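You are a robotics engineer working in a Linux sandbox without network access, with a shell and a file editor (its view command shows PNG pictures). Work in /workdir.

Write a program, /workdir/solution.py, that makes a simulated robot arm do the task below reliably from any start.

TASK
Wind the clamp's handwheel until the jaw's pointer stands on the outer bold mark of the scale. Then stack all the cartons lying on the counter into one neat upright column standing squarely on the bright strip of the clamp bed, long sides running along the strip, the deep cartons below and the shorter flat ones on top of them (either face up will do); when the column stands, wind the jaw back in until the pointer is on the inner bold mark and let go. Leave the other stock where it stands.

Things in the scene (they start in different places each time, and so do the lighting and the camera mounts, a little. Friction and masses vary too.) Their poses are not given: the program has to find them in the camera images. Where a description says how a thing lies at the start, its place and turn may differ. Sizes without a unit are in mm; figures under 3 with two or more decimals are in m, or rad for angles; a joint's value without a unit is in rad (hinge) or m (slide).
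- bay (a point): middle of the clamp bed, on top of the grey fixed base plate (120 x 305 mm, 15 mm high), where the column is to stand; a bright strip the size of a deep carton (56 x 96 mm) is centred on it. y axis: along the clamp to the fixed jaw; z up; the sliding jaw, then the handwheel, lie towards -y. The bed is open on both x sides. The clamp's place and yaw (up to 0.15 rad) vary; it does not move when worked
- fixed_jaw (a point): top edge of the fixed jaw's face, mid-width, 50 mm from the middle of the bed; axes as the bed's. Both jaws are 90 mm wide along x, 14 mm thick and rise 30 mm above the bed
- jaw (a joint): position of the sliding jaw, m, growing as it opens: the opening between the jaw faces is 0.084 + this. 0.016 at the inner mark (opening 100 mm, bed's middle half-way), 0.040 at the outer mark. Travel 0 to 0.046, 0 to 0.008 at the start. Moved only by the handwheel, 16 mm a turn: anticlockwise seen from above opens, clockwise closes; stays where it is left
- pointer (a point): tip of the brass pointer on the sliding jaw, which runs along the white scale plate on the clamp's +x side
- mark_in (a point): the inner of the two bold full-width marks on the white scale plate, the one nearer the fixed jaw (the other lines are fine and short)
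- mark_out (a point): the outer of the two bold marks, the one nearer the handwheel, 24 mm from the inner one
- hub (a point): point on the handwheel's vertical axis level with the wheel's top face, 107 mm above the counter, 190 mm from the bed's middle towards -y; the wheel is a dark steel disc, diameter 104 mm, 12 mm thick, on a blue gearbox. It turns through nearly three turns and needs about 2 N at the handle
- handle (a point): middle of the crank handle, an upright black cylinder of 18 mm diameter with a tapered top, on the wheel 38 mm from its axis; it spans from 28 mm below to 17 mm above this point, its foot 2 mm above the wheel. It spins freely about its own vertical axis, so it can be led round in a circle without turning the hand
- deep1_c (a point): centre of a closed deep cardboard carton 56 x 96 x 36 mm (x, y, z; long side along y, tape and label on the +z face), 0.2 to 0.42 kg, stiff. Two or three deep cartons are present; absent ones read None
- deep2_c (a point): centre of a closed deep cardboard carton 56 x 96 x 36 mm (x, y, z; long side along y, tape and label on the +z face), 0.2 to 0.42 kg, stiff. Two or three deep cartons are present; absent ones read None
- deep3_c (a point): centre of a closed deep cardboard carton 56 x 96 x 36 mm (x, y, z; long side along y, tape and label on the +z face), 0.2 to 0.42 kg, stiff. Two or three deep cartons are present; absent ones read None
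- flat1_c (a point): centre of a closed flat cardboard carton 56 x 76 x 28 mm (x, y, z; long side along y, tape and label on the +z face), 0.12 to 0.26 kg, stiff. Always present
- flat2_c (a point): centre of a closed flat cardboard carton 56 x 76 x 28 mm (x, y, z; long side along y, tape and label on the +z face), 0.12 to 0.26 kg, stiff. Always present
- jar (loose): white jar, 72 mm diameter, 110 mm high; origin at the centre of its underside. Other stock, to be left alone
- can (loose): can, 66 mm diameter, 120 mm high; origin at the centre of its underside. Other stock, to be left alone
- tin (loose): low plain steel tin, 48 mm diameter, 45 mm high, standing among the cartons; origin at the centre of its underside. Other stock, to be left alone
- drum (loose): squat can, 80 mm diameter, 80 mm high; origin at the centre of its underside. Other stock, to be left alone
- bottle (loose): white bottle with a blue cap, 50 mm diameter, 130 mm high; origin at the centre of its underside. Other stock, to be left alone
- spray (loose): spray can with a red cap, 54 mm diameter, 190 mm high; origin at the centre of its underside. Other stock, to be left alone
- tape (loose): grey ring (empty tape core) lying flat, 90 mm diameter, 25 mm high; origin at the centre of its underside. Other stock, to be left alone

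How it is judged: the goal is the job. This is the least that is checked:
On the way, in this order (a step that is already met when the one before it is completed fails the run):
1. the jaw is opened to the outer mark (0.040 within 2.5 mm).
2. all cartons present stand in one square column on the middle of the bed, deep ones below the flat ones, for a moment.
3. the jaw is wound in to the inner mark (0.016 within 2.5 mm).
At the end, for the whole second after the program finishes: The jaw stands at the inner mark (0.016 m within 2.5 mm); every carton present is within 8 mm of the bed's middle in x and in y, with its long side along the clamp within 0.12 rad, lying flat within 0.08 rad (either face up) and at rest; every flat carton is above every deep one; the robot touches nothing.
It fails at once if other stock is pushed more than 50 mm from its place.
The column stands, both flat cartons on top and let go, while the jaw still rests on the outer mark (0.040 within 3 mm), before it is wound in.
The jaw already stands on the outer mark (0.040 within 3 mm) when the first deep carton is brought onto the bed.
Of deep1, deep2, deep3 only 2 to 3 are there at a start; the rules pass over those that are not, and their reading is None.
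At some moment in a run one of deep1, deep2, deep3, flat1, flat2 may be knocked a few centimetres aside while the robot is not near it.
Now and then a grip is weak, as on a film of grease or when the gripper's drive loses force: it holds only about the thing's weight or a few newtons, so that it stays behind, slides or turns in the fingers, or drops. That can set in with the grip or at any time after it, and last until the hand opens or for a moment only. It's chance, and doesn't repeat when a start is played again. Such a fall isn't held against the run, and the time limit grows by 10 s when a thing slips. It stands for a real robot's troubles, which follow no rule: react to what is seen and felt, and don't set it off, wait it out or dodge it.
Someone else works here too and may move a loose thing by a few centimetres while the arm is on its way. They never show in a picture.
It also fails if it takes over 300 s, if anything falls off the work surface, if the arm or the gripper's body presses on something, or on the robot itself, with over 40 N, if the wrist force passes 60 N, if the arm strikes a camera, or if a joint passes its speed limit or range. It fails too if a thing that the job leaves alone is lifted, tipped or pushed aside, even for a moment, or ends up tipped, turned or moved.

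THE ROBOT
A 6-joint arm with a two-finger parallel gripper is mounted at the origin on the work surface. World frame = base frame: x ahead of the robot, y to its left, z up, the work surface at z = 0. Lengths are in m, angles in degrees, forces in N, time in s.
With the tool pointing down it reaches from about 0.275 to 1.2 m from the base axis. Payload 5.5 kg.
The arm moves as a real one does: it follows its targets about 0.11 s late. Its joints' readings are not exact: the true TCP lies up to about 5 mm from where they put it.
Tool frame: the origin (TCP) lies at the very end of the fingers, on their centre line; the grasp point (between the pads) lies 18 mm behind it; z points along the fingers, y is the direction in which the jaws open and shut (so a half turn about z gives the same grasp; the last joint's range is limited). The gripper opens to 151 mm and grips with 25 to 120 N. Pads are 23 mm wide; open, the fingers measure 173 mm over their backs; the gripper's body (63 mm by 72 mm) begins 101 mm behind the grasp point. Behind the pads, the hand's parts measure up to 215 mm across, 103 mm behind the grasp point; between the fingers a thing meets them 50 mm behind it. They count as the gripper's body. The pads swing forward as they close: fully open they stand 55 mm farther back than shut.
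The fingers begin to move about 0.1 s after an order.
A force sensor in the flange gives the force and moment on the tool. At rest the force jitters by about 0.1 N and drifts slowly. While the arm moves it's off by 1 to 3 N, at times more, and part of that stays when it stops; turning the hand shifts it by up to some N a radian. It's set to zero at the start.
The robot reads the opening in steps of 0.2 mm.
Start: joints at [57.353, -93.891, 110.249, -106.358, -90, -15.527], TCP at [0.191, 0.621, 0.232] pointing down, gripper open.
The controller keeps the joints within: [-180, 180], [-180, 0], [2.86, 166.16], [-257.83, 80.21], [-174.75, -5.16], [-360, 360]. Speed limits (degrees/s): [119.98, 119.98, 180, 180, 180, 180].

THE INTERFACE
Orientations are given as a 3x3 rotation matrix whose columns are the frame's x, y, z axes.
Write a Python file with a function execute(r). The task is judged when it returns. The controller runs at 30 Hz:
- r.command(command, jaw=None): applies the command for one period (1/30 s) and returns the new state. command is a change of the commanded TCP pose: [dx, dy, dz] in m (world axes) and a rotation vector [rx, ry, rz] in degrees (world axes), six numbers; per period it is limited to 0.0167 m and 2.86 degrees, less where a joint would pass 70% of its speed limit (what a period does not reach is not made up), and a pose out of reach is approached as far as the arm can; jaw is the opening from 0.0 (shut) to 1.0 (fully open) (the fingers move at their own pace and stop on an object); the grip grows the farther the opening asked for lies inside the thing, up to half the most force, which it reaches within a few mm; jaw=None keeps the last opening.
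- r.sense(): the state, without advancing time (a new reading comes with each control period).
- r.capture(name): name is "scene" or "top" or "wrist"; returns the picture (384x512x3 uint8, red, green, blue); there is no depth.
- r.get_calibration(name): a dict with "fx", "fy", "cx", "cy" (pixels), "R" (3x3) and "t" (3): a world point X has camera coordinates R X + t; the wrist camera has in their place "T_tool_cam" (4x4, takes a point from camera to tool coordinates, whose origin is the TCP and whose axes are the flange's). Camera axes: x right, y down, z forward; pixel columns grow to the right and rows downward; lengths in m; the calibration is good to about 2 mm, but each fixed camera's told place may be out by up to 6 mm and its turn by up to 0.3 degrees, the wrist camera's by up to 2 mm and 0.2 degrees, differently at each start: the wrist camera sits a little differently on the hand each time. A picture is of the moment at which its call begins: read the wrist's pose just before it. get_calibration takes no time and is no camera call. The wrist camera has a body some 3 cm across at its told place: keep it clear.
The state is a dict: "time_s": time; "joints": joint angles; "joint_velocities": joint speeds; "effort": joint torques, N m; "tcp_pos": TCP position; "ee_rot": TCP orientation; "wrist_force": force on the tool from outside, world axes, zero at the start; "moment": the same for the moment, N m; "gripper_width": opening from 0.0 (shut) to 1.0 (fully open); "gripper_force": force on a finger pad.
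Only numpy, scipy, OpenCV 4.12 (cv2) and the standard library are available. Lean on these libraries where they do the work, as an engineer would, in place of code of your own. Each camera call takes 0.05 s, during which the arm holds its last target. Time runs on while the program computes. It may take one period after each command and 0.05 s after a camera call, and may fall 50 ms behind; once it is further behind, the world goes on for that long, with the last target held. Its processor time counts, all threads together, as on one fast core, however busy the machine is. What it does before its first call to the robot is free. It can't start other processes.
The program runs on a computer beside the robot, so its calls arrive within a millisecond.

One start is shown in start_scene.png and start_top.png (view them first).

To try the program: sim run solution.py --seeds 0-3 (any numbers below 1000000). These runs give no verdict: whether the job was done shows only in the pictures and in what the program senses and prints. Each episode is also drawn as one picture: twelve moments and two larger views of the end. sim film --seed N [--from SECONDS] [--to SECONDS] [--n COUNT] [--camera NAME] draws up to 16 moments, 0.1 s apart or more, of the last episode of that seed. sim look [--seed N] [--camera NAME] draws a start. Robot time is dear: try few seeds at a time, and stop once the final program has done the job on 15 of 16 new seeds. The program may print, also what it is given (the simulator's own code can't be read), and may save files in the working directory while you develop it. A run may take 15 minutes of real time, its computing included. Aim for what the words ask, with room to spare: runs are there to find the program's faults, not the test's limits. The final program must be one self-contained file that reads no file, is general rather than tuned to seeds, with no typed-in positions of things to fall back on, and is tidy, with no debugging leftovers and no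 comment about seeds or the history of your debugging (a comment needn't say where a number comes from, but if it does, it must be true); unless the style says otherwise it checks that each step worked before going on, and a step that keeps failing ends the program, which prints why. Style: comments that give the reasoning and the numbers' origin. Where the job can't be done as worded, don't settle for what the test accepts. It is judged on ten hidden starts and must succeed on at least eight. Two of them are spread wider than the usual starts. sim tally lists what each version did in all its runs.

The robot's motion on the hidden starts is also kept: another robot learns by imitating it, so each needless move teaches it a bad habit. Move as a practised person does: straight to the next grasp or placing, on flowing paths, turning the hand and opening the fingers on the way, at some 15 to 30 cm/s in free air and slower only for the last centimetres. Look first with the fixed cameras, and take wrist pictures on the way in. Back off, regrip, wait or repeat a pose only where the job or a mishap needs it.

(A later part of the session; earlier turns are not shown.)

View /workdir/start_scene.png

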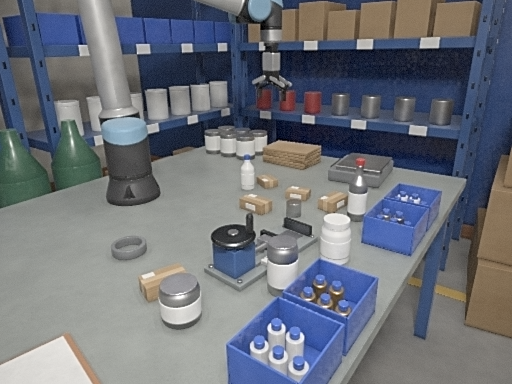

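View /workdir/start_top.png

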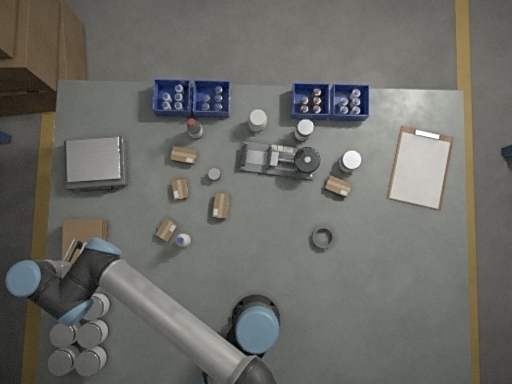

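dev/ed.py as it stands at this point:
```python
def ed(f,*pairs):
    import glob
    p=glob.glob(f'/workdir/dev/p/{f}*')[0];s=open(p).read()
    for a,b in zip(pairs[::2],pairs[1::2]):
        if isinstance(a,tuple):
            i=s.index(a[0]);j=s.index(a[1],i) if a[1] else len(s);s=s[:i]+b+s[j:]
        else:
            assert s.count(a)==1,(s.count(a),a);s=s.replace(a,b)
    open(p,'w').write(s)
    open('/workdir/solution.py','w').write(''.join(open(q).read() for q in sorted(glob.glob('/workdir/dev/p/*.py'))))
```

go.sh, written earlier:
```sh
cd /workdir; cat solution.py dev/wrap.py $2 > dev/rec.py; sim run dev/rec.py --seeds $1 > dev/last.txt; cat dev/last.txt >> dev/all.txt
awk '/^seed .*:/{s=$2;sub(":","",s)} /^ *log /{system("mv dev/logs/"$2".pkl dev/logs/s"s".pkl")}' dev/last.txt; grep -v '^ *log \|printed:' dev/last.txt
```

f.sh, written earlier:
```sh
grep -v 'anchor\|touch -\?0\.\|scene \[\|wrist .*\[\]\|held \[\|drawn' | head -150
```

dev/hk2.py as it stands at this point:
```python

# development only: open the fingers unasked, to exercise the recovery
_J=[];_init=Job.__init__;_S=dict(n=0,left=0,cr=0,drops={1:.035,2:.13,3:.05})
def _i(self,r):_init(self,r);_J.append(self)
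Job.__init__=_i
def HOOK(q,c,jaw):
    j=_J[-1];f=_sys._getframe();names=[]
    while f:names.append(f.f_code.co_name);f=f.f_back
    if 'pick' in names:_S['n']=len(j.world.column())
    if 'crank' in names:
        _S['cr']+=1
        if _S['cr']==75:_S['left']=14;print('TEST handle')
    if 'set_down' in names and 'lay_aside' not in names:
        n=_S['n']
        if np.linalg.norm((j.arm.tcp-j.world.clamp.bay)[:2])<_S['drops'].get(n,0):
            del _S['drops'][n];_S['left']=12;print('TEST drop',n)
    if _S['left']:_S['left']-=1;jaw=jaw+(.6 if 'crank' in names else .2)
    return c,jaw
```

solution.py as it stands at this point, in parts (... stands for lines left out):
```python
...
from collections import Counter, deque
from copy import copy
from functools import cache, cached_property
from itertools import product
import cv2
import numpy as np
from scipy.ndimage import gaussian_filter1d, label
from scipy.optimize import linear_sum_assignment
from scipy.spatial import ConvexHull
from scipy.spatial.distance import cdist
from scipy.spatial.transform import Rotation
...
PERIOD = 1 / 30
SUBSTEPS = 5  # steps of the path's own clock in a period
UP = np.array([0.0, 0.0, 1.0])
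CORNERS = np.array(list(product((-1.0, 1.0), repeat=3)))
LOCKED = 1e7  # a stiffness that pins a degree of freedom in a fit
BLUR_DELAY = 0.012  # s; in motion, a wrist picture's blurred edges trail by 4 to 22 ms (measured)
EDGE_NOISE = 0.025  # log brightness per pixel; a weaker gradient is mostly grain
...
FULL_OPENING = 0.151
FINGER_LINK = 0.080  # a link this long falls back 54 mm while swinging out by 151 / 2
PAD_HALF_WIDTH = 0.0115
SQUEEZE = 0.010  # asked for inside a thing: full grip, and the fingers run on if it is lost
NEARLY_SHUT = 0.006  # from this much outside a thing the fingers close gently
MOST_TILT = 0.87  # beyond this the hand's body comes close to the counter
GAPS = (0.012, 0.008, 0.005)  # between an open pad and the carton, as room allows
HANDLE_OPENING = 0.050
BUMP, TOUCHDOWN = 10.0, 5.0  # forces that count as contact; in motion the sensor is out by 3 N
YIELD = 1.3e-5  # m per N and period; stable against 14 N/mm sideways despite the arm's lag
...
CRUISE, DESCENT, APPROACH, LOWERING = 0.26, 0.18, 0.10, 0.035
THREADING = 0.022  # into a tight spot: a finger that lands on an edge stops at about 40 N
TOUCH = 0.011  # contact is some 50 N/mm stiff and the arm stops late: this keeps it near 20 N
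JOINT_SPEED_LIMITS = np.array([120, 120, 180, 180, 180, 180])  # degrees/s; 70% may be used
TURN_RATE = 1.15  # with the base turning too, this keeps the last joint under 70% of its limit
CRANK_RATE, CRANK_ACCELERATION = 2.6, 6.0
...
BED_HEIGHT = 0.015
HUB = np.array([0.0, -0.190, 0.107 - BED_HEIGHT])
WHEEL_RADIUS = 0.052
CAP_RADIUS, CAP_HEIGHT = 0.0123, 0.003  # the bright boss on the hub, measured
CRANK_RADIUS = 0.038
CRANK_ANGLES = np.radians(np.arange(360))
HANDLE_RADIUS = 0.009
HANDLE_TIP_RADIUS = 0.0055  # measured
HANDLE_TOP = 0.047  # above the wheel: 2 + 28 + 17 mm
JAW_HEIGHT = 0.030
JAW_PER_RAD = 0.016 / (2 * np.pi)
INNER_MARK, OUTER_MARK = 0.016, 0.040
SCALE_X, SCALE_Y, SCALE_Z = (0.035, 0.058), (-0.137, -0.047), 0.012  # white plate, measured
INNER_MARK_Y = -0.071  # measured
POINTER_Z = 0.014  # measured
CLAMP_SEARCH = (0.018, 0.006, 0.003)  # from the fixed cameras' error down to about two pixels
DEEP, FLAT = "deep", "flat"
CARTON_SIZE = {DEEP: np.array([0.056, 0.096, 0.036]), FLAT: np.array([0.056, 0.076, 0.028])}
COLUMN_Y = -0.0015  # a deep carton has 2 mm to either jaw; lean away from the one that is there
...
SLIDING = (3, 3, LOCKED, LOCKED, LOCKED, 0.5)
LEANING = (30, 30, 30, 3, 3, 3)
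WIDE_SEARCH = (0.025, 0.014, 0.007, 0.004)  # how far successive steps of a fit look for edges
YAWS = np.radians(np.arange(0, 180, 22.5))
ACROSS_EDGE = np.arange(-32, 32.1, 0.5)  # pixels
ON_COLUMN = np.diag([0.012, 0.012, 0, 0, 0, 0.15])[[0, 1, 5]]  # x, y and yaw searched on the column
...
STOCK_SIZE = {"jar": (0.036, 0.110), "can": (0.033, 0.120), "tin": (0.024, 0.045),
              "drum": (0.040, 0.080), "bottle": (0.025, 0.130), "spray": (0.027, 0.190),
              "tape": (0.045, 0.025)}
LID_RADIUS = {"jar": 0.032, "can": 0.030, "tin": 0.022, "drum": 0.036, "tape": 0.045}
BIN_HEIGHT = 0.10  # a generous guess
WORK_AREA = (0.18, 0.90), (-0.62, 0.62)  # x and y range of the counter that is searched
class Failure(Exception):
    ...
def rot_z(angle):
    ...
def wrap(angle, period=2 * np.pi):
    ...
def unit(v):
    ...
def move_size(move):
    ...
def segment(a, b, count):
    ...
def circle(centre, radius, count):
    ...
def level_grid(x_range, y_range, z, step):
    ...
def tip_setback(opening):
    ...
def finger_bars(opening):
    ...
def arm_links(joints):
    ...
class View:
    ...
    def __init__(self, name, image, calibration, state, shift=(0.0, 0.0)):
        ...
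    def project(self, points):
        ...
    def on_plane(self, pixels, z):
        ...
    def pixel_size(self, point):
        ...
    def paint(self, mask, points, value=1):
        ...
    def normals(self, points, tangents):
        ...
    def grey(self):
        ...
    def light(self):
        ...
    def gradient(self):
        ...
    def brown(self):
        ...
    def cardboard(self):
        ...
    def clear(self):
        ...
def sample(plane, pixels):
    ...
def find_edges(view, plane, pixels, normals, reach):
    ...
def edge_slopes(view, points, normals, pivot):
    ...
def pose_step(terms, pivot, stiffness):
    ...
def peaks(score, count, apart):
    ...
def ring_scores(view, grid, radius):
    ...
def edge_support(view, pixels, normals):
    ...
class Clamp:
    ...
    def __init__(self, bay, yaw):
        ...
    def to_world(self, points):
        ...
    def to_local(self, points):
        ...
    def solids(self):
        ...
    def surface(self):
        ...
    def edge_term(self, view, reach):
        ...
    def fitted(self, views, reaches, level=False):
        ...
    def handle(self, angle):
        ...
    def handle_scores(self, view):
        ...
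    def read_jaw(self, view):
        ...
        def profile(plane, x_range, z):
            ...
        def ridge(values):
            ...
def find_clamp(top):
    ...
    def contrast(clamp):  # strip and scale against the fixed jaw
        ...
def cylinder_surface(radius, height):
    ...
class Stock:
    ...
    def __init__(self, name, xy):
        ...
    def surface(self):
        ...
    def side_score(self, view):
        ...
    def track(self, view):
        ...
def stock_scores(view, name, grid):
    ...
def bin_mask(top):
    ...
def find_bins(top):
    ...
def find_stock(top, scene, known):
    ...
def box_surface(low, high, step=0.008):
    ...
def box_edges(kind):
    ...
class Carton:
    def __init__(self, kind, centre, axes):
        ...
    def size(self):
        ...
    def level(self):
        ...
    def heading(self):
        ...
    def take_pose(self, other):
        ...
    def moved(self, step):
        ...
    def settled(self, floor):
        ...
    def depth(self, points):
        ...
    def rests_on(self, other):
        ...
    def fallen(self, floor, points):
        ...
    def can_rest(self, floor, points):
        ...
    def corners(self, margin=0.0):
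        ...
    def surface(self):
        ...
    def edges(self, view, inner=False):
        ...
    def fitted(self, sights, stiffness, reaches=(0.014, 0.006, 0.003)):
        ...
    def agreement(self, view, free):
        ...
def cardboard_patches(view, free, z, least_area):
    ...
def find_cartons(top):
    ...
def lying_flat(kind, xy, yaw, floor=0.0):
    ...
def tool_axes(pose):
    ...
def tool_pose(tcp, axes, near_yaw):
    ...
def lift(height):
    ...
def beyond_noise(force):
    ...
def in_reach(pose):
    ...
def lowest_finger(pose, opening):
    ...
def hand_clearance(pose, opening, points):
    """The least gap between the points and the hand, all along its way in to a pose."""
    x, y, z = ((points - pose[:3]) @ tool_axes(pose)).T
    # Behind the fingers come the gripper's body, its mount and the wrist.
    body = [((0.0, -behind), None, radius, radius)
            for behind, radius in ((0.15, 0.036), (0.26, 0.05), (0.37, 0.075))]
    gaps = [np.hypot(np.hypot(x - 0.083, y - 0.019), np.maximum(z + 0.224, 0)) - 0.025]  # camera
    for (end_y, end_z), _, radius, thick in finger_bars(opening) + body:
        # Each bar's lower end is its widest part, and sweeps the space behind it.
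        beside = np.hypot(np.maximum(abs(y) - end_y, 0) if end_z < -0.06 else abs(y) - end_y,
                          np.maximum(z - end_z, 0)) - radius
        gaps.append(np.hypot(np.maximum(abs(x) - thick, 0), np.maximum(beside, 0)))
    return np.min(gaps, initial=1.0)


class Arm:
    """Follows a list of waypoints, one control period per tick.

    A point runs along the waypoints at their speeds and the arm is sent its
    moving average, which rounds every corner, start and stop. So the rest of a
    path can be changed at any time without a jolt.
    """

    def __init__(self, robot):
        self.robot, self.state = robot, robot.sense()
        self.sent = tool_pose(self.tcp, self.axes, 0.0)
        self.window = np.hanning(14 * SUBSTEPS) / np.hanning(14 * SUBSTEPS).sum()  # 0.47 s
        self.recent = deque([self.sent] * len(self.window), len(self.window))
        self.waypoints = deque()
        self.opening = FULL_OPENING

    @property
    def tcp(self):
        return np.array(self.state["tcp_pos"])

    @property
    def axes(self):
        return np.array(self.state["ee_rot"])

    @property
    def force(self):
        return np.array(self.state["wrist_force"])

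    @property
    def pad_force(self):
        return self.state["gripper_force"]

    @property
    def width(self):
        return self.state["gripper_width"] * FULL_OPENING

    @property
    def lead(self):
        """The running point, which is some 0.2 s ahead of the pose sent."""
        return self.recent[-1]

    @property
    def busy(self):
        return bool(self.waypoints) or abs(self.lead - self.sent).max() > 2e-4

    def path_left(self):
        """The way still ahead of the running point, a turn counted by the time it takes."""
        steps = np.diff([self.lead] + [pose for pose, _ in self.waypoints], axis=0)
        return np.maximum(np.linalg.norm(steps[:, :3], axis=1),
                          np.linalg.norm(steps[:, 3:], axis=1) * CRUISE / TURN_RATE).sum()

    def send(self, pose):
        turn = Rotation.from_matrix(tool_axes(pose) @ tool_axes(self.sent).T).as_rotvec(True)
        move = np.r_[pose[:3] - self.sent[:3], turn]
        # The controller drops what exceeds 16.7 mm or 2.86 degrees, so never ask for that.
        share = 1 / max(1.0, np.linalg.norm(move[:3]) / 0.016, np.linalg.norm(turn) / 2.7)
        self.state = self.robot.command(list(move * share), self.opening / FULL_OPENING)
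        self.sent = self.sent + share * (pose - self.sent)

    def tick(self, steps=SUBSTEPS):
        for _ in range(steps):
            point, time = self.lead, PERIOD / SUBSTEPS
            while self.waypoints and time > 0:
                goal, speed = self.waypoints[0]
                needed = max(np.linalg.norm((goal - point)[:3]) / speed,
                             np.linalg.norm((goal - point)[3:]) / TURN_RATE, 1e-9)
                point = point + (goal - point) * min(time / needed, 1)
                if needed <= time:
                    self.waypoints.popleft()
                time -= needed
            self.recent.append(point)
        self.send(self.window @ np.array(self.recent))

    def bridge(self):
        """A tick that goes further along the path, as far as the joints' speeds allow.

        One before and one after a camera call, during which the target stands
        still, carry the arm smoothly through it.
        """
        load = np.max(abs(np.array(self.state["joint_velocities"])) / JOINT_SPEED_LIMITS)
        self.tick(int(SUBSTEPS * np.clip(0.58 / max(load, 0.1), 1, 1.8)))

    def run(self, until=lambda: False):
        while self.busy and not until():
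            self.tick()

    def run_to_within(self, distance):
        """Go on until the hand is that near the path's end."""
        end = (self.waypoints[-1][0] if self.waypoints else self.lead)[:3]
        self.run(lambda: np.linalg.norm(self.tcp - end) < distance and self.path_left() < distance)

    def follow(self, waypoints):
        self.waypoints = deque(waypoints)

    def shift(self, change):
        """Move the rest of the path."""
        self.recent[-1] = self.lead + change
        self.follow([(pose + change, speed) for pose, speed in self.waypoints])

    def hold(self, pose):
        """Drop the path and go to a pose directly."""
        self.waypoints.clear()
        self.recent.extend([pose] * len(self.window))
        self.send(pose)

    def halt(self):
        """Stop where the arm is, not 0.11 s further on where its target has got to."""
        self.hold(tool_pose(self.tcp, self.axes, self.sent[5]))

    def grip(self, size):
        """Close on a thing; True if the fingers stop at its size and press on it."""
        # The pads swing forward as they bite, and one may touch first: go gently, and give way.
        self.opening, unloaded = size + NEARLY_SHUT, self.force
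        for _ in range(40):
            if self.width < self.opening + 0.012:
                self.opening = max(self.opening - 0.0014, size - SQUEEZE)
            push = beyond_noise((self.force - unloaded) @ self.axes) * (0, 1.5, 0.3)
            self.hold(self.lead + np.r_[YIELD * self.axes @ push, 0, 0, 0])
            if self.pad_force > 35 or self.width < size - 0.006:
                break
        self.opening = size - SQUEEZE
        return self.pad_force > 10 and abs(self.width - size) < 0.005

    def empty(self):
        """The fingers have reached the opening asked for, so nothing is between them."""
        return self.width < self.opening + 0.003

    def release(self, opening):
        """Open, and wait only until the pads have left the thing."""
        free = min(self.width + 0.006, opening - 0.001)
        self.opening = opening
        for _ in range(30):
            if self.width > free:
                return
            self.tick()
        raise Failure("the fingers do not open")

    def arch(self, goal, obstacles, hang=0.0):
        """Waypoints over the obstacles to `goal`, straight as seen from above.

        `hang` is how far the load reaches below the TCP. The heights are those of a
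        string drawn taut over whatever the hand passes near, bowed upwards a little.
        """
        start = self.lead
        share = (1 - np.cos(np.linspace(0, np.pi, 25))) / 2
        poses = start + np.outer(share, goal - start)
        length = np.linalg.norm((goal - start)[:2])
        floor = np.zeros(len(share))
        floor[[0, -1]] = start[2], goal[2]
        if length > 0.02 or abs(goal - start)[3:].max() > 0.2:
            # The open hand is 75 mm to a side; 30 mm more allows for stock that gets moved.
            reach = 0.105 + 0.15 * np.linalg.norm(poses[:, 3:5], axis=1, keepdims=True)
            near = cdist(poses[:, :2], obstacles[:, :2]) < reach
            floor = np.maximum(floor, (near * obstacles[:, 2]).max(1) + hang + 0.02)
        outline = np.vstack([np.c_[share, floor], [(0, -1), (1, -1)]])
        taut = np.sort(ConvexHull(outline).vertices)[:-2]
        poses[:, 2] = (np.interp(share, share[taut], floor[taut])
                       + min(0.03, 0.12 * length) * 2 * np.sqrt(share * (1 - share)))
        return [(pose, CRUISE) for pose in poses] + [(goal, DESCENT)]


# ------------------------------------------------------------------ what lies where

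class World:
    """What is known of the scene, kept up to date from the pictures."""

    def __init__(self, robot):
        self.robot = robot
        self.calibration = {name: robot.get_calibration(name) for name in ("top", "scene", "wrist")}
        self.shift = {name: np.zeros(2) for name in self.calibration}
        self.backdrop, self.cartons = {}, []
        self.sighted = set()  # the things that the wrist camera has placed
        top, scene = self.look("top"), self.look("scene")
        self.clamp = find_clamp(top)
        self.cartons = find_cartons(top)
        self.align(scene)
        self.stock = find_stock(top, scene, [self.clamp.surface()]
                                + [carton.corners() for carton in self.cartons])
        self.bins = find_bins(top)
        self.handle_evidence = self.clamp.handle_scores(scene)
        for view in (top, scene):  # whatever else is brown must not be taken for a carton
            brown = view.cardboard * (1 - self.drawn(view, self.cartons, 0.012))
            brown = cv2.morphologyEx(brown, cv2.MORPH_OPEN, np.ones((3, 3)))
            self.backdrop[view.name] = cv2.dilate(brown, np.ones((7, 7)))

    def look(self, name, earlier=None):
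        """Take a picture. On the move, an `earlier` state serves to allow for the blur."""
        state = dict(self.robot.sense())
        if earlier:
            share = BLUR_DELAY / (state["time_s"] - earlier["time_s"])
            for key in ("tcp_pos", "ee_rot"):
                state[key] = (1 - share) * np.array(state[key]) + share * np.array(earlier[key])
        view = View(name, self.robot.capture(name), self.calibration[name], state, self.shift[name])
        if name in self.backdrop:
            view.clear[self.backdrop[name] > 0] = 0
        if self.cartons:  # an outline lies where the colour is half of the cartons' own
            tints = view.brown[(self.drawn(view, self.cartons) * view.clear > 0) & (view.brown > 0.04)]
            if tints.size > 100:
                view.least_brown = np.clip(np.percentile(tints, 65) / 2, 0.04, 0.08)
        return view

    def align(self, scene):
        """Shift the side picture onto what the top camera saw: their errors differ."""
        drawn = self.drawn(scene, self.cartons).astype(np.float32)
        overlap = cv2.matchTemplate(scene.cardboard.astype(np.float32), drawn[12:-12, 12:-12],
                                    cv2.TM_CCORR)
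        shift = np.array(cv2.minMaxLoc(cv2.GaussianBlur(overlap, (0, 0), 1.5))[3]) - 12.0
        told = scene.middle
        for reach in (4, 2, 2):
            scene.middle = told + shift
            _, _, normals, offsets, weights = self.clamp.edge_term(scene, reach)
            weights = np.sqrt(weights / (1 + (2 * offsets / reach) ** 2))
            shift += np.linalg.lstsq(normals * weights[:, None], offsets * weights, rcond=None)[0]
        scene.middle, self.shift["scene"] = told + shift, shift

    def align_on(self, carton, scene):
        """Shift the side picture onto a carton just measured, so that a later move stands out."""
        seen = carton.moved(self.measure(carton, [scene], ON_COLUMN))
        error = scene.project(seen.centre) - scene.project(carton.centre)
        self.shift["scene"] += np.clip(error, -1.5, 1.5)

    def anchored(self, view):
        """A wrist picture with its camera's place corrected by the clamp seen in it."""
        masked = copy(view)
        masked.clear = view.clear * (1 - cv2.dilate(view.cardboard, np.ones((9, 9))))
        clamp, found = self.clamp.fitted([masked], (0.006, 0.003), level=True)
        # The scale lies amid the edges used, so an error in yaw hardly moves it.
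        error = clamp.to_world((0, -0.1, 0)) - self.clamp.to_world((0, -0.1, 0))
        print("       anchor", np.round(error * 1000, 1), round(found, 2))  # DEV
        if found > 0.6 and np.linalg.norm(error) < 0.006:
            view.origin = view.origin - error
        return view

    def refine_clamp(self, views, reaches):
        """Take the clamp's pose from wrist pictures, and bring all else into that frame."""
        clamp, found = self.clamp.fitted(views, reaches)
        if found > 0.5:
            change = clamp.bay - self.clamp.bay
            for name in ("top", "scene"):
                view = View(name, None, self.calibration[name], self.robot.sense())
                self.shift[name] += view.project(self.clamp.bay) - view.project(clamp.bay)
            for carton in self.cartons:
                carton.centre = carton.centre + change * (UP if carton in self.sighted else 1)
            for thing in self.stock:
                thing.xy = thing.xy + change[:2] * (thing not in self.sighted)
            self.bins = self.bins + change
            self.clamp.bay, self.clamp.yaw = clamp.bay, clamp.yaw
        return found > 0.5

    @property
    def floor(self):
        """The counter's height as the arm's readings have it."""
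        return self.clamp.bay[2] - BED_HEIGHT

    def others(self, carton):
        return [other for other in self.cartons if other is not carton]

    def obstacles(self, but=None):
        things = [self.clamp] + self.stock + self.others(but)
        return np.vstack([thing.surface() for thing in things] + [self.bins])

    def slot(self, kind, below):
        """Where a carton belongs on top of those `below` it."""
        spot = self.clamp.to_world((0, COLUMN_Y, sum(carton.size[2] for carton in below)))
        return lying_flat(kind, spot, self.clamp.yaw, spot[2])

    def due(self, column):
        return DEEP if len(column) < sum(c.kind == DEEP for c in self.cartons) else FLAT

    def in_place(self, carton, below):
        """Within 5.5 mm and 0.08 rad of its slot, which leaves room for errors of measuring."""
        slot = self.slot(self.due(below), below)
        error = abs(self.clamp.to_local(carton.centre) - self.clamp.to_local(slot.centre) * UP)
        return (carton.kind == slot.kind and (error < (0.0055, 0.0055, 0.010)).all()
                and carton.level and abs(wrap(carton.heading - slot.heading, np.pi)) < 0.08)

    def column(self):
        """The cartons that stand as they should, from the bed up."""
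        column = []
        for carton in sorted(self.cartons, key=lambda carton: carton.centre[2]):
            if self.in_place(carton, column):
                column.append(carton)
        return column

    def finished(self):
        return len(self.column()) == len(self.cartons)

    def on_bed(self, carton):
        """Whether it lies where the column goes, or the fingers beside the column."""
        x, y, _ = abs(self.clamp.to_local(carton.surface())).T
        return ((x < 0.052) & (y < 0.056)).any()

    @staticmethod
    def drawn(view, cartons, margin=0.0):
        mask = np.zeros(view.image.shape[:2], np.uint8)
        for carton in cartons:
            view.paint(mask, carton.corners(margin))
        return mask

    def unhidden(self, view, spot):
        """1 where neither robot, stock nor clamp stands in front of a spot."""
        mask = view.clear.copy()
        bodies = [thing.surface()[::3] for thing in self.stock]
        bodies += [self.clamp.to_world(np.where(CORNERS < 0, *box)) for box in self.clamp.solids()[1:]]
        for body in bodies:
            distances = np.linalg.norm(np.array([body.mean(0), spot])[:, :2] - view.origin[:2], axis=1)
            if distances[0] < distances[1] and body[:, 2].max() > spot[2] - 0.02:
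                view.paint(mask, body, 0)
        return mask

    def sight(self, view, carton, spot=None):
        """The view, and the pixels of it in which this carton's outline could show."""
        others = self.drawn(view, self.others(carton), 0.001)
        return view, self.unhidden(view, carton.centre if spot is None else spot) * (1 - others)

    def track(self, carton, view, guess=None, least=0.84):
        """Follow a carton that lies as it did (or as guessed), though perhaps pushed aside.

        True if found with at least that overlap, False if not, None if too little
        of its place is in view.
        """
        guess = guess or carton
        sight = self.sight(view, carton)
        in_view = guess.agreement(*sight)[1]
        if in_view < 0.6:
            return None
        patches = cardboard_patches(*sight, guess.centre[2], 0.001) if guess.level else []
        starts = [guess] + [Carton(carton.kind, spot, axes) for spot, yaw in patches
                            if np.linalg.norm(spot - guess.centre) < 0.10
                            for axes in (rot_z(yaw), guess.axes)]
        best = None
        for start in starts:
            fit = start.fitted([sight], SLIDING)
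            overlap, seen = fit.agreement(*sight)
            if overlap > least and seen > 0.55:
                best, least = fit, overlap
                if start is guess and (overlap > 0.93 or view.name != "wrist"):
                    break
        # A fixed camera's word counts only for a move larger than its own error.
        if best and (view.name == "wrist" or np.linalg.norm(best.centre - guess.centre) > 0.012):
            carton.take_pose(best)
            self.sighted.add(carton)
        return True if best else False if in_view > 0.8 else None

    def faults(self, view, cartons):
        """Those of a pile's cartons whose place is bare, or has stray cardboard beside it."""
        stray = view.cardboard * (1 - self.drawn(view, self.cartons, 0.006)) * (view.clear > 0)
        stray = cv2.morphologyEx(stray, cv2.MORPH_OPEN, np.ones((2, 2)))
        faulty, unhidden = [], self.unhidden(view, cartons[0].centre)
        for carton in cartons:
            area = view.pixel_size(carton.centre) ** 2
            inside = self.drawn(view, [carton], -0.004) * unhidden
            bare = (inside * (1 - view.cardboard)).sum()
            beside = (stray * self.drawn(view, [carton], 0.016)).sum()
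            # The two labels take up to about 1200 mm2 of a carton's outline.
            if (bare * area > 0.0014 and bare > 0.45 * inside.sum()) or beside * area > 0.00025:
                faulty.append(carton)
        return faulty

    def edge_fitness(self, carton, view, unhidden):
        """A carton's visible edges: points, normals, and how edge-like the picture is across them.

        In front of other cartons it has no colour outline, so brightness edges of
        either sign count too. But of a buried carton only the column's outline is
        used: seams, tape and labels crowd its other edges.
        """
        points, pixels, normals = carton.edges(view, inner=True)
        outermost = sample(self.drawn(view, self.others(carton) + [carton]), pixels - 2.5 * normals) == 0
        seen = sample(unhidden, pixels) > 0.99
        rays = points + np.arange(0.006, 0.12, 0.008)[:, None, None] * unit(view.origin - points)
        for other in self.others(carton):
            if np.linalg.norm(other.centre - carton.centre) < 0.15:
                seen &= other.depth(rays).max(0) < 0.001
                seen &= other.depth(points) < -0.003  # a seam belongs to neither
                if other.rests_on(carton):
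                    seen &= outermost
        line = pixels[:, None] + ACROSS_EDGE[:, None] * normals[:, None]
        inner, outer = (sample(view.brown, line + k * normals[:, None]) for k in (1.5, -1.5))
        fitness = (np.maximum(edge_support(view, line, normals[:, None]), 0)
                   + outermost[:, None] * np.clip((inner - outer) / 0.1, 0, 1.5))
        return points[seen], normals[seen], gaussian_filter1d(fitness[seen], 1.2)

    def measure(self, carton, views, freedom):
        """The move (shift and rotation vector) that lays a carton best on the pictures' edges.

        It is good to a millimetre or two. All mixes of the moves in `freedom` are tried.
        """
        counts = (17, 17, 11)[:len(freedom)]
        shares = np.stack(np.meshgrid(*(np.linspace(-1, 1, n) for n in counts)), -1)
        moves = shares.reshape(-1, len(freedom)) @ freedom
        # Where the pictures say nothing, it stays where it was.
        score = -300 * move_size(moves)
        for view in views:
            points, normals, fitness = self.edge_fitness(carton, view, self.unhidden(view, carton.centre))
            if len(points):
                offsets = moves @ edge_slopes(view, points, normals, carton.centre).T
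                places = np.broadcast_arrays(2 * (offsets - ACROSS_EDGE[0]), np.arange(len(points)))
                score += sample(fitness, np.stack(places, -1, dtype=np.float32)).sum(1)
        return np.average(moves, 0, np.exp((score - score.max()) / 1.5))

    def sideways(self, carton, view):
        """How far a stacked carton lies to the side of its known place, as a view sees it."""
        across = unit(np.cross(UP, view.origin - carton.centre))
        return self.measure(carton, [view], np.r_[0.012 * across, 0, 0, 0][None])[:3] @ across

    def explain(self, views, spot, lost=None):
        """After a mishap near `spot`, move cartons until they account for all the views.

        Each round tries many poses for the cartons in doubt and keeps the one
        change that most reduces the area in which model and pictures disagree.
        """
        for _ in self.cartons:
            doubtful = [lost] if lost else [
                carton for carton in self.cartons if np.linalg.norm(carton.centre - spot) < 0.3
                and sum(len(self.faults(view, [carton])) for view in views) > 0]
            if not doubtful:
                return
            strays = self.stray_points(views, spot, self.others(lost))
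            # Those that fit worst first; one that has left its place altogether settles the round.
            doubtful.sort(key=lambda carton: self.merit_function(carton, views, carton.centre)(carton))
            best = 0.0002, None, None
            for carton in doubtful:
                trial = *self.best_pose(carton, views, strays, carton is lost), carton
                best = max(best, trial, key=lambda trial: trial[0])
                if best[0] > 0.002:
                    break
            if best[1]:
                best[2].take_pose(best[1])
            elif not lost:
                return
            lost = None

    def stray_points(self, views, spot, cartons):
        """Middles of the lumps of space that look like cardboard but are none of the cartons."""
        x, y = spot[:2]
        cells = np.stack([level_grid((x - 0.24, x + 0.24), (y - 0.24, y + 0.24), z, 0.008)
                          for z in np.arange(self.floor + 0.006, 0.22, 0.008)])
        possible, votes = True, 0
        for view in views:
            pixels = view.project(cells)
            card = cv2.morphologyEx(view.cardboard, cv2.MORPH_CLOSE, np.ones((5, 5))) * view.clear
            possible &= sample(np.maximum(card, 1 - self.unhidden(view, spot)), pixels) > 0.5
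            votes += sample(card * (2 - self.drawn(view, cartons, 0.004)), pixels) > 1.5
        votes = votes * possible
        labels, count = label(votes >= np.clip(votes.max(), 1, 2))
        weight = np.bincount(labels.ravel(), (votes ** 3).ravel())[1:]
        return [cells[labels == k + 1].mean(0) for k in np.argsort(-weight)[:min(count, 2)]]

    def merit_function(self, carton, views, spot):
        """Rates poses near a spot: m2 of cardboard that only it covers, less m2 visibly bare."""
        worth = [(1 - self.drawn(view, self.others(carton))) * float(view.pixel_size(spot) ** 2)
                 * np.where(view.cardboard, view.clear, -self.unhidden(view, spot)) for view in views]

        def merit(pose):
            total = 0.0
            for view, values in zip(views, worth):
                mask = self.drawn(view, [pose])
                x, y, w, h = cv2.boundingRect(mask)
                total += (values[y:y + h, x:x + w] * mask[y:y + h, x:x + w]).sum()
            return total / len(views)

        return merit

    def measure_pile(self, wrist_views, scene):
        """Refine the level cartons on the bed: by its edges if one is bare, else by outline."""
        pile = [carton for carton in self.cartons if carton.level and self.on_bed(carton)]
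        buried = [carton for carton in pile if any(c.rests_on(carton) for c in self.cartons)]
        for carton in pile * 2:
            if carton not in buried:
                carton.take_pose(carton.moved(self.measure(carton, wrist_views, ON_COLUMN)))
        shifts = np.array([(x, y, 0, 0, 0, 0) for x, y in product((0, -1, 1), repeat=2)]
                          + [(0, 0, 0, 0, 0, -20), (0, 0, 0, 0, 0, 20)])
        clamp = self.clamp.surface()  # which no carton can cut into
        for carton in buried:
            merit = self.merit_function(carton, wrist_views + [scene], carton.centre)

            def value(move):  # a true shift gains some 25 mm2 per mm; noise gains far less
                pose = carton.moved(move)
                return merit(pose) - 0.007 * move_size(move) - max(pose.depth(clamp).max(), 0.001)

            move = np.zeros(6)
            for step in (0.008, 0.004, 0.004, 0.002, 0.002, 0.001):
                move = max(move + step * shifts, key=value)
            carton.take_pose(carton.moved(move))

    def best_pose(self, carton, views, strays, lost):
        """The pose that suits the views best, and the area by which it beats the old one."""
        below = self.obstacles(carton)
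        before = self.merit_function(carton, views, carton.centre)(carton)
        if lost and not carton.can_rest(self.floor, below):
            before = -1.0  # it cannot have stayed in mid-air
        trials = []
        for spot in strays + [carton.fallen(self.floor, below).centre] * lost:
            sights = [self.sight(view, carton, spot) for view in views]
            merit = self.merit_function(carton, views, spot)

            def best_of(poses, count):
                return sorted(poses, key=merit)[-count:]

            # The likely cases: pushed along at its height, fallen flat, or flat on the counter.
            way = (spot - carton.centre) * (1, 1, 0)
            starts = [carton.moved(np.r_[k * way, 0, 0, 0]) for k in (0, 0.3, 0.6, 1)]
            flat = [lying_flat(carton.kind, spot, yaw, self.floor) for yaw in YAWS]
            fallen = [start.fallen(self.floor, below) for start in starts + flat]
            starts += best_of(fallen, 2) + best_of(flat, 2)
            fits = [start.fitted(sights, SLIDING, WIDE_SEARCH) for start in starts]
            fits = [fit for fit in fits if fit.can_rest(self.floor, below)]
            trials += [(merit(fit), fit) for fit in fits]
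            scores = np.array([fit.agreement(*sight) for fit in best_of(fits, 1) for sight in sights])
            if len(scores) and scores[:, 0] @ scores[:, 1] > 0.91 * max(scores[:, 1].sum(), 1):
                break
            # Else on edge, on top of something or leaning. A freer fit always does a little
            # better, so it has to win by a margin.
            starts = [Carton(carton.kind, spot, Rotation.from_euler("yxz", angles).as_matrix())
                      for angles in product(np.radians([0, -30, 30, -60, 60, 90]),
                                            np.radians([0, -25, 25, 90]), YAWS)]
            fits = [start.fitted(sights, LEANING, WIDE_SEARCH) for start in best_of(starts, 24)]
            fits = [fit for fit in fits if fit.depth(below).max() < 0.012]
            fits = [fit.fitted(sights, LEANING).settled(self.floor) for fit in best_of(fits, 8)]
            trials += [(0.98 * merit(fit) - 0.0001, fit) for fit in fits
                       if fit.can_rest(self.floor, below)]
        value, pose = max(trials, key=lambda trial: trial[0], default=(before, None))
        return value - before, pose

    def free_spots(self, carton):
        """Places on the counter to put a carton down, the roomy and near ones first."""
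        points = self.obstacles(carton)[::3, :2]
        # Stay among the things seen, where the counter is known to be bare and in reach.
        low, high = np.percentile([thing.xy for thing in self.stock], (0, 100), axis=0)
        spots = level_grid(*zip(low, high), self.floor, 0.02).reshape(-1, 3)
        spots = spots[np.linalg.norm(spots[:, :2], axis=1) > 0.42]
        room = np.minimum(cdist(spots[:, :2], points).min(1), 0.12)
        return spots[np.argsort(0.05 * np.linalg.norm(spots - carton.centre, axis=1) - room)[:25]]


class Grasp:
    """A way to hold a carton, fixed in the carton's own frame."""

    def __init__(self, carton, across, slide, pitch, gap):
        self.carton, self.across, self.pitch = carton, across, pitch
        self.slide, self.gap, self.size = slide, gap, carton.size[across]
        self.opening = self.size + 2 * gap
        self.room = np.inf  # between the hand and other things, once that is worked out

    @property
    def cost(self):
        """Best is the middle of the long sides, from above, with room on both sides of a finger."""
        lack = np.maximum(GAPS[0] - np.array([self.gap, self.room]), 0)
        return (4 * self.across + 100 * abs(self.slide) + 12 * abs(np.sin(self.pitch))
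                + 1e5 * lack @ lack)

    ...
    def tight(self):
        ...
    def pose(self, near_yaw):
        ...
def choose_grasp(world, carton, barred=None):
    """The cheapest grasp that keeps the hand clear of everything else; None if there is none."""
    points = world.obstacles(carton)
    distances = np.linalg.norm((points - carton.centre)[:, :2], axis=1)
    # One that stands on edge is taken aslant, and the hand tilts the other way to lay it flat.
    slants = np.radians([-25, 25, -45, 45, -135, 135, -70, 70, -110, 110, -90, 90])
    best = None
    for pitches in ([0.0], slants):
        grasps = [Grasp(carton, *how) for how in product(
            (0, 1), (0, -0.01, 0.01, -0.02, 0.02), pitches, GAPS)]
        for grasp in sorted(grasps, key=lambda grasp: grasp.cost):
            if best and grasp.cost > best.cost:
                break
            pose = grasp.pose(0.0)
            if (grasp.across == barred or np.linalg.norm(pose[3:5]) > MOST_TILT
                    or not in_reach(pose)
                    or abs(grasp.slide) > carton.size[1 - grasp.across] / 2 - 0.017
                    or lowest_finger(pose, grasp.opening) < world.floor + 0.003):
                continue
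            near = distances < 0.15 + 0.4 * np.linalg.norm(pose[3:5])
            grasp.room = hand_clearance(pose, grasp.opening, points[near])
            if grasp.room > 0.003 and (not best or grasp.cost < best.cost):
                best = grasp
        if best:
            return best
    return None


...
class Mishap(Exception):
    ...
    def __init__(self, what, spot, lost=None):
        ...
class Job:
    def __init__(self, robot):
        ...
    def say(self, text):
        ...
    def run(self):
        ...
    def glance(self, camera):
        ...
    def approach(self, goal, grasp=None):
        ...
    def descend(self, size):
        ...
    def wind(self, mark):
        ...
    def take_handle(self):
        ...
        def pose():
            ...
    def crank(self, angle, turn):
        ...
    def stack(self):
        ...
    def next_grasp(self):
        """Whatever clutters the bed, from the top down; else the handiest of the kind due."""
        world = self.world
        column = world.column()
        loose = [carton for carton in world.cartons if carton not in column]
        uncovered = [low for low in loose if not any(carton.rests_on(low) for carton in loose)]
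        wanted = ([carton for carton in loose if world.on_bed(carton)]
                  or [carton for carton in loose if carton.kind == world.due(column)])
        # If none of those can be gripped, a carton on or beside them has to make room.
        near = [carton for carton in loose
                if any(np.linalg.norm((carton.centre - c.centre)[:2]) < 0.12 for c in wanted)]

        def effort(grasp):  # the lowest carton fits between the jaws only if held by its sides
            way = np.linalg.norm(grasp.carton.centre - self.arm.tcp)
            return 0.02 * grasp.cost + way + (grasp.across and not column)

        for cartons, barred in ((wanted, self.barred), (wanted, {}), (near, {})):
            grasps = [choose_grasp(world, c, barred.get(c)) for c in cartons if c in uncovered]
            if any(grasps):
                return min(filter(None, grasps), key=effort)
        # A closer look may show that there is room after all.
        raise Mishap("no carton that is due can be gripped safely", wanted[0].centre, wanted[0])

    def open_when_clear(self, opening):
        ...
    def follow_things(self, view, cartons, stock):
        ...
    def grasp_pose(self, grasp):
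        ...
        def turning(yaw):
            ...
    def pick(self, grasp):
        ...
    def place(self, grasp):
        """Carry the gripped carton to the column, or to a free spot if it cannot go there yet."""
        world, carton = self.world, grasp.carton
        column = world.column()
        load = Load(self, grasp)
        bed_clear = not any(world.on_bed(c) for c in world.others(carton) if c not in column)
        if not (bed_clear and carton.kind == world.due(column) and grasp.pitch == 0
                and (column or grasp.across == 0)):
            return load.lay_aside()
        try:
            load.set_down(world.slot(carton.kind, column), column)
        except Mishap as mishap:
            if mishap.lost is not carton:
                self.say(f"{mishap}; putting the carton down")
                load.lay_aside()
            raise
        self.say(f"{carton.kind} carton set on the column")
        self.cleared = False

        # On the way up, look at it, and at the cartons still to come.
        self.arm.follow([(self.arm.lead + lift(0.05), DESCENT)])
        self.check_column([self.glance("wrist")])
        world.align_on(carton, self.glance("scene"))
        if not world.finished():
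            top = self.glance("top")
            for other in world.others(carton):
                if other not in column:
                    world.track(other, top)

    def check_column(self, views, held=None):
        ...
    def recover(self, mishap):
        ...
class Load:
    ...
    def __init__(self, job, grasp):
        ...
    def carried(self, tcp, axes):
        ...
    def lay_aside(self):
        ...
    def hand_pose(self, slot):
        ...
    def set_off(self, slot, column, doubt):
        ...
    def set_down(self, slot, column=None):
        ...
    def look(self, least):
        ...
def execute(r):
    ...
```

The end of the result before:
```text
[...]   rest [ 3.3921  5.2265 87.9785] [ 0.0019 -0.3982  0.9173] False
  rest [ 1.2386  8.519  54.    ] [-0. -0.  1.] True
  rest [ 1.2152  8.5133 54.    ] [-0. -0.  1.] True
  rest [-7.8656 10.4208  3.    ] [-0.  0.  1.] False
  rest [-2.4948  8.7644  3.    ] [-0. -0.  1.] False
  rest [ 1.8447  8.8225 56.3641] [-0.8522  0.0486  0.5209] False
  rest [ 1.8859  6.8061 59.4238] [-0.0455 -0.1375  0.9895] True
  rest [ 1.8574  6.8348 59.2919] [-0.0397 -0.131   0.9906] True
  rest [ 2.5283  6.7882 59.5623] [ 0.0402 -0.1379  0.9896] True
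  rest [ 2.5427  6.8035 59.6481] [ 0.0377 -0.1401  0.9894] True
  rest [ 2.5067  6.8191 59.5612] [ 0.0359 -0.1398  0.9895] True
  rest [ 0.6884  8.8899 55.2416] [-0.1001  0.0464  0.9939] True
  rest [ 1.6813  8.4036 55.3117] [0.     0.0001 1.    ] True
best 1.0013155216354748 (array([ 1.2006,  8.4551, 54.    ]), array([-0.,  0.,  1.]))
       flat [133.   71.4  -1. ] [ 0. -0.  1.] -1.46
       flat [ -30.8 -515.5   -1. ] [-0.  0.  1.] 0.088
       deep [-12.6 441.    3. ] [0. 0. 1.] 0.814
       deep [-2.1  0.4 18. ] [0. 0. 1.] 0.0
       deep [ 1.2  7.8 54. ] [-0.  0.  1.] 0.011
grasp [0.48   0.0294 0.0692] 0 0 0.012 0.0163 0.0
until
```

```bash
cd /workdir/dev; python3 - <<'E'
from ed import ed
ed('60','''    def __init__(self, carton, across, slide, pitch, gap):
        self.carton, self.across, self.pitch = carton, across, pitch
''','''    def __init__(self, carton, across, slide, pitch, gap, lowest=False):
        self.carton, self.across, self.pitch = carton, across, pitch
        # The column's lowest carton fits between the jaws only if held by its long sides.
        self.stackable = pitch == 0 and not (lowest and across)
''','''                + 1e5 * lack @ lack)''','''                + 1e5 * lack @ lack + 10 * (not self.stackable))''',
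'''    """A way to hold a carton, fixed in the carton's own frame."""''','''    """A way to hold a carton, fixed in the carton's own frame.

    The fingers close along its axis `across`, `slide` off its middle, leaning by
    `pitch`, and come in with `gap` to spare on either side.
    """''',
'''    best = None
    for pitches''','''    best, lowest = None, not world.column()
    for pitches''','Grasp(carton, *how) for','Grasp(carton, *how, lowest) for')
ed('70',('        def effort(grasp)','        for cartons, barred'),'''        def effort(grasp):
            return 0.04 * grasp.cost + np.linalg.norm(grasp.carton.centre - self.arm.tcp)

''','''world.due(column) and grasp.pitch == 0
                and (column or grasp.across == 0)):''','''world.due(column) and grasp.stackable):''')
E
sed -i "s/drops={1:.035,2:.13,3:.05}/drops={0:.11,1:.2,2:.10,3:.17}/; s/_S\['cr'\]==75/_S['cr']==-75/" hk2.py; cd ..; sh dev/go.sh 17,19 dev/hk2.py | sh dev/f.sh;  sh dev/go.sh 14 dev/hk1.py | sh dev/f.sh
```

```text
seed 17: ran (129.82 s, 8.32 s of it while the program computed)
  peaks (forces smoothed over 0.04 s; joint_speed as a share of its limit): {'wrist_N': 15.35, 'joint_speed': 0.51}; upsets: ['flat1 knocked at 44.2 s']
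      11.3 s  pointer at 39.0 mm, mark at 40
    TEST drop 0
      17.3 s  the carton slid 20 mm and turned 0.72 rad in the grip
      17.3 s  the carton has turned too far in the fingers; putting the carton down
      17.6 s  the carton slipped out of the fingers; looking again
           flat [133.2  71.4  -1. ] [ 0. -0.  1.] -1.458
           flat [ -30.8 -515.5   -1. ] [-0.  0.  1.] 0.088
           deep [-12.6 440.9   3. ] [0. 0. 1.] 0.814
           deep [-9.1 66.6 48. ] [-0. -0.  1.] -0.557
           deep [123.7 290.8   3. ] [0. 0. 1.] -0.35
      25.8 s  deep carton set on the column
    TEST drop 1
      32.7 s  the carton slid 12 mm and turned 0.02 rad in the grip
      32.9 s  the carton slid 16 mm and turned 0.09 rad in the grip
      33.2 s  the carton slipped out of the fingers; looking again
           flat [133.2  71.4  -1. ] [ 0. -0.  1.] -1.458
           flat [ -30.8 -515.5   -1. ] [-0.  0.  1.] 0.088
           deep [-12.6 440.9   3. ] [0. 0. 1.] 0.814
           deep [ 0.  -1.6 18. ] [0. 0. 1.] -0.0
           deep [118.6 151.5  13.5] [-0.5  -0.01  0.87] -0.591
      43.8 s  deep carton set on the column
    TEST drop 2
      50.3 s  the carton slid 26 mm and turned 1.20 rad in the grip
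      50.3 s  the carton has turned too far in the fingers; putting the carton down
      50.7 s  the carton slipped out of the fingers; looking again
           flat [134.9  69.8  -1. ] [-0. -0.  1.] -1.557
           flat [ -30.8 -515.5   -1. ] [-0.  0.  1.] 0.088
           deep [-3.7  5.5 54. ] [0. 0. 1.] 0.052
           deep [-5.1  1.2 18. ] [0. 0. 1.] 0.04
           deep [-4.1  5.  57.9] [ 0. -0.  1.] 0.001
           touch -11.8
      60.5 s  deep carton set on the column
      63.5 s  the column is not as it should be; looking again
           flat [135.5  70.5  -1. ] [-0. -0.  1.] -1.561
           flat [ -91.4 -511.2   -1. ] [-0.  0.  1.] 0.098
           deep [-1.5  0.6 54. ] [0. 0. 1.] 0.052
           deep [ 1.  -0.6 18. ] [0. 0. 1.] 0.04
           deep [ 3.  2. 90.] [0. 0. 1.] -0.001
    TEST drop 3
      73.2 s  the carton slipped out of the fingers; looking again
           touch -11.7
      80.0 s  flat carton set on the column
      83.9 s  the column is not as it should be; looking again
           flat [-13.1  15.5 122. ] [0. 0. 1.] -0.007
           flat [ -97.8 -510.3   -1. ] [-0. -0.  1.] 0.076
           deep [-0.5  0.6 54. ] [0. 0. 1.] 0.092
           deep [ 1.  -0.6 18. ] [0. 0. 1.] 0.04
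           deep [-3.3  7.7 90. ] [0. 0. 1.] 0.159
      91.7 s  the fingers have no hold on the carton; looking again
           flat [  1.9  14.9 122. ] [ 0. -0.  1.] -0.036
           flat [ -97.8 -510.3   -1. ] [-0. -0.  1.] 0.076
           deep [-0.5  0.6 54. ] [0. 0. 1.] 0.092
           deep [-1.1  1.3 18. ] [0. 0. 1.] 0.06
           deep [-2.2  6.8 90. ] [0. 0. 1.] 0.159
      98.8 s  the fingers have no hold on the carton; looking again
           flat [  3.6  12.7 122. ] [ 0. -0.  1.] -0.032
           flat [ -97.8 -510.3   -1. ] [-0. -0.  1.] 0.076
           deep [-0.5 -0.4 54. ] [0. 0. 1.] 0.092
           deep [-2.1  1.3 18. ] [0. 0. 1.] 0.06
           deep [ 0.8  5.9 90. ] [0. 0. 1.] 0.159
     106.0 s  the fingers have no hold on the carton; looking again
           flat [  3.6   6.7 122. ] [ 0. -0.  1.] 0.001
           flat [ -97.8 -510.3   -1. ] [-0. -0.  1.] 0.076
           deep [-0.5 -0.4 54. ] [0. 0. 1.] 0.092
           deep [-2.1  1.3 18. ] [0. 0. 1.] 0.08
           deep [ 1.1 -0.1 90. ] [0. 0. 1.] 0.159
     113.6 s  the fingers have no hold on the carton; looking again
           flat [  3.8  10.2 122. ] [ 0. -0.  1.] -0.037
           flat [ -97.8 -510.3   -1. ] [-0. -0.  1.] 0.076
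           deep [-0.5 -0.4 54. ] [0. 0. 1.] 0.092
           deep [-2.1  1.3 18. ] [0. 0. 1.] 0.08
           deep [ 1.1 -0.1 90. ] [0. 0. 1.] 0.159
     121.0 s  the fingers have no hold on the carton; looking again
           flat [  3.7  11.  122. ] [ 0. -0.  1.] -0.037
           flat [ -97.8 -510.3   -1. ] [-0. -0.  1.] 0.076
           deep [ 0.5 -0.3 54. ] [0. 0. 1.] 0.132
           deep [-3.1  1.3 18. ] [0. 0. 1.] 0.08
           deep [ 1.1 -0.1 90. ] [0. 0. 1.] 0.159
    Stopped: again and again, the fingers have no hold on the carton
seed 19: ran (89.07 s, 1.62 s of it while the program computed)
  peaks (forces smoothed over 0.04 s; joint_speed as a share of its limit): {'wrist_N': 23.14, 'joint_speed': 0.5}; upsets: ['flat2 knocked at 13.6 s']
      11.6 s  pointer at 39.8 mm, mark at 40
    TEST drop 0
      17.1 s  the carton slid 24 mm and turned 0.99 rad in the grip
      17.1 s  the carton has turned too far in the fingers; putting the carton down
      17.4 s  the carton slipped out of the fingers; looking again
           flat [-132.  380.   -1.] [ 0. -0.  1.] -0.528
           flat [-52.8 169.9  -1. ] [-0.  0.  1.] 0.505
           deep [ 7.7 -3.1 18. ] [ 0. -0.  1.] -0.023
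           deep [-248.8  240.1    3. ] [-0.  0.  1.] 1.118
      25.7 s  deep carton set on the column
    TEST drop 1
      31.3 s  the carton slid 22 mm and turned 0.62 rad in the grip
      31.3 s  the carton has turned too far in the fingers; putting the carton down
      31.6 s  the carton slipped out of the fingers; looking again
           flat [-167.1  354.7   -1. ] [ 0. -0.  1.] -0.515
           flat [-52.8 169.9  -1. ] [-0.  0.  1.] 0.505
           deep [ 0.  -1.5 18. ] [0. 0. 1.] -0.0
           deep [-99.3  93.5   3. ] [ 0. -0.  1.] 0.446
           touch -1.5
      40.3 s  deep carton set on the column
    TEST drop 2
      44.2 s  the carton slid 2 mm and turned 0.18 rad in the grip
      44.5 s  the carton slid 28 mm and turned 0.05 rad in the grip
      44.7 s  the column is not as it should be; putting the carton down
      45.0 s  the carton slipped out of the fingers; looking again
           flat [-167.1  354.7   -1. ] [ 0. -0.  1.] -0.515
           flat [-17.7 154.4  -1. ] [-0. -0.  1.] 0.092
           deep [ 0.9 -0.4 18. ] [0. 0. 1.] -0.0
           deep [ 1.4 -0.5 54. ] [0. 0. 1.] -0.038
      52.8 s  the carton slid 2 mm and turned 0.19 rad in the grip
           touch 7.0
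      54.2 s  flat carton set on the column
    TEST drop 3
      59.6 s  the carton slid 23 mm and turned 0.93 rad in the grip
      59.6 s  the carton has turned too far in the fingers; putting the carton down
      60.0 s  the carton slipped out of the fingers; looking again
           flat [-105.6  130.9   13. ] [1. 0. 0.] 0.824
           flat [-1.7 -0.2 86. ] [0. 0. 1.] 0.001
           deep [-3.4  1.  18. ] [0. 0. 1.] -0.02
           deep [ 1.4 -0.5 54. ] [0. 0. 1.] -0.038
           touch -1.2
      72.5 s  flat carton laid on the counter
      79.1 s  flat carton set on the column
      86.0 s  pointer at 16.2 mm, mark at 16
           wrist [ -0.6   2.9 114. ] [1.2 0.4 0.3 1.6 1.6]
      87.5 s  the column stands and the jaw is on the inner mark
2 run
seed 14: ran (108.52 s, 1.78 s of it while the program computed)
  peaks (forces smoothed over 0.04 s; joint_speed as a share of its limit): {'wrist_N': 27.56, 'joint_speed': 0.7}; upsets: ['flat1 knocked at 52.6 s']
      10.8 s  pointer at 39.8 mm, mark at 40
      21.4 s  TEST stood up 0; looking again
           flat [-75.4 177.8  -1. ] [0. 0. 1.] -1.002
           flat [  2.4 373.1  -1. ] [-0.  0.  1.] 0.198
           deep [-216.7  266.9    3. ] [-0.  0.  1.] -0.938
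           deep [-202.4   75.4   33. ] [0. 1. 0.] 0.879
           deep [-165.4 -309.6    3. ] [ 0. -0.  1.] 1.163
      29.6 s  the carton slid 6 mm and turned 0.01 rad in the grip
           touch 1.5
      32.5 s  deep carton set on the column
      39.7 s  deep carton set on the column
           touch -2.2
      51.5 s  TEST stood up 1; looking again
           flat [-75.4 177.8  -1. ] [0. 0. 1.] -1.002
           flat [-245.4  -47.3   13. ] [-1. -0.  0.] -1.283
           deep [ 2.6 -2.2 54. ] [0. 0. 1.] 0.011
           deep [-202.4   75.4   33. ] [0. 1. 0.] 0.879
           deep [ 2.2  0.3 18. ] [0. 0. 1.] 0.02
      59.2 s  the carton slipped out of the fingers; looking again
           flat [-75.4 177.8  -1. ] [0. 0. 1.] -1.002
           flat [-245.4  -47.3   13. ] [-1. -0.  0.] -1.283
           deep [ 4.  -1.8 54. ] [0. 0. 1.] 0.006
           deep [-201.7   76.7   33. ] [-0.  1. -0.] 1.085
           deep [ 2.2  0.3 18. ] [0. 0. 1.] 0.02
      71.4 s  deep carton laid on the counter
      77.4 s  deep carton set on the column
      83.3 s  flat carton set on the column
      91.6 s  flat carton laid on the counter
      98.2 s  flat carton set on the column
     105.6 s  pointer at 16.0 mm, mark at 16
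           wrist [  0.   -1.5 150. ] [2.6 1.8 0.2 0.8 0.9 1.4 0.8]
     107.0 s  the column stands and the jaw is on the inner mark
1 run
```

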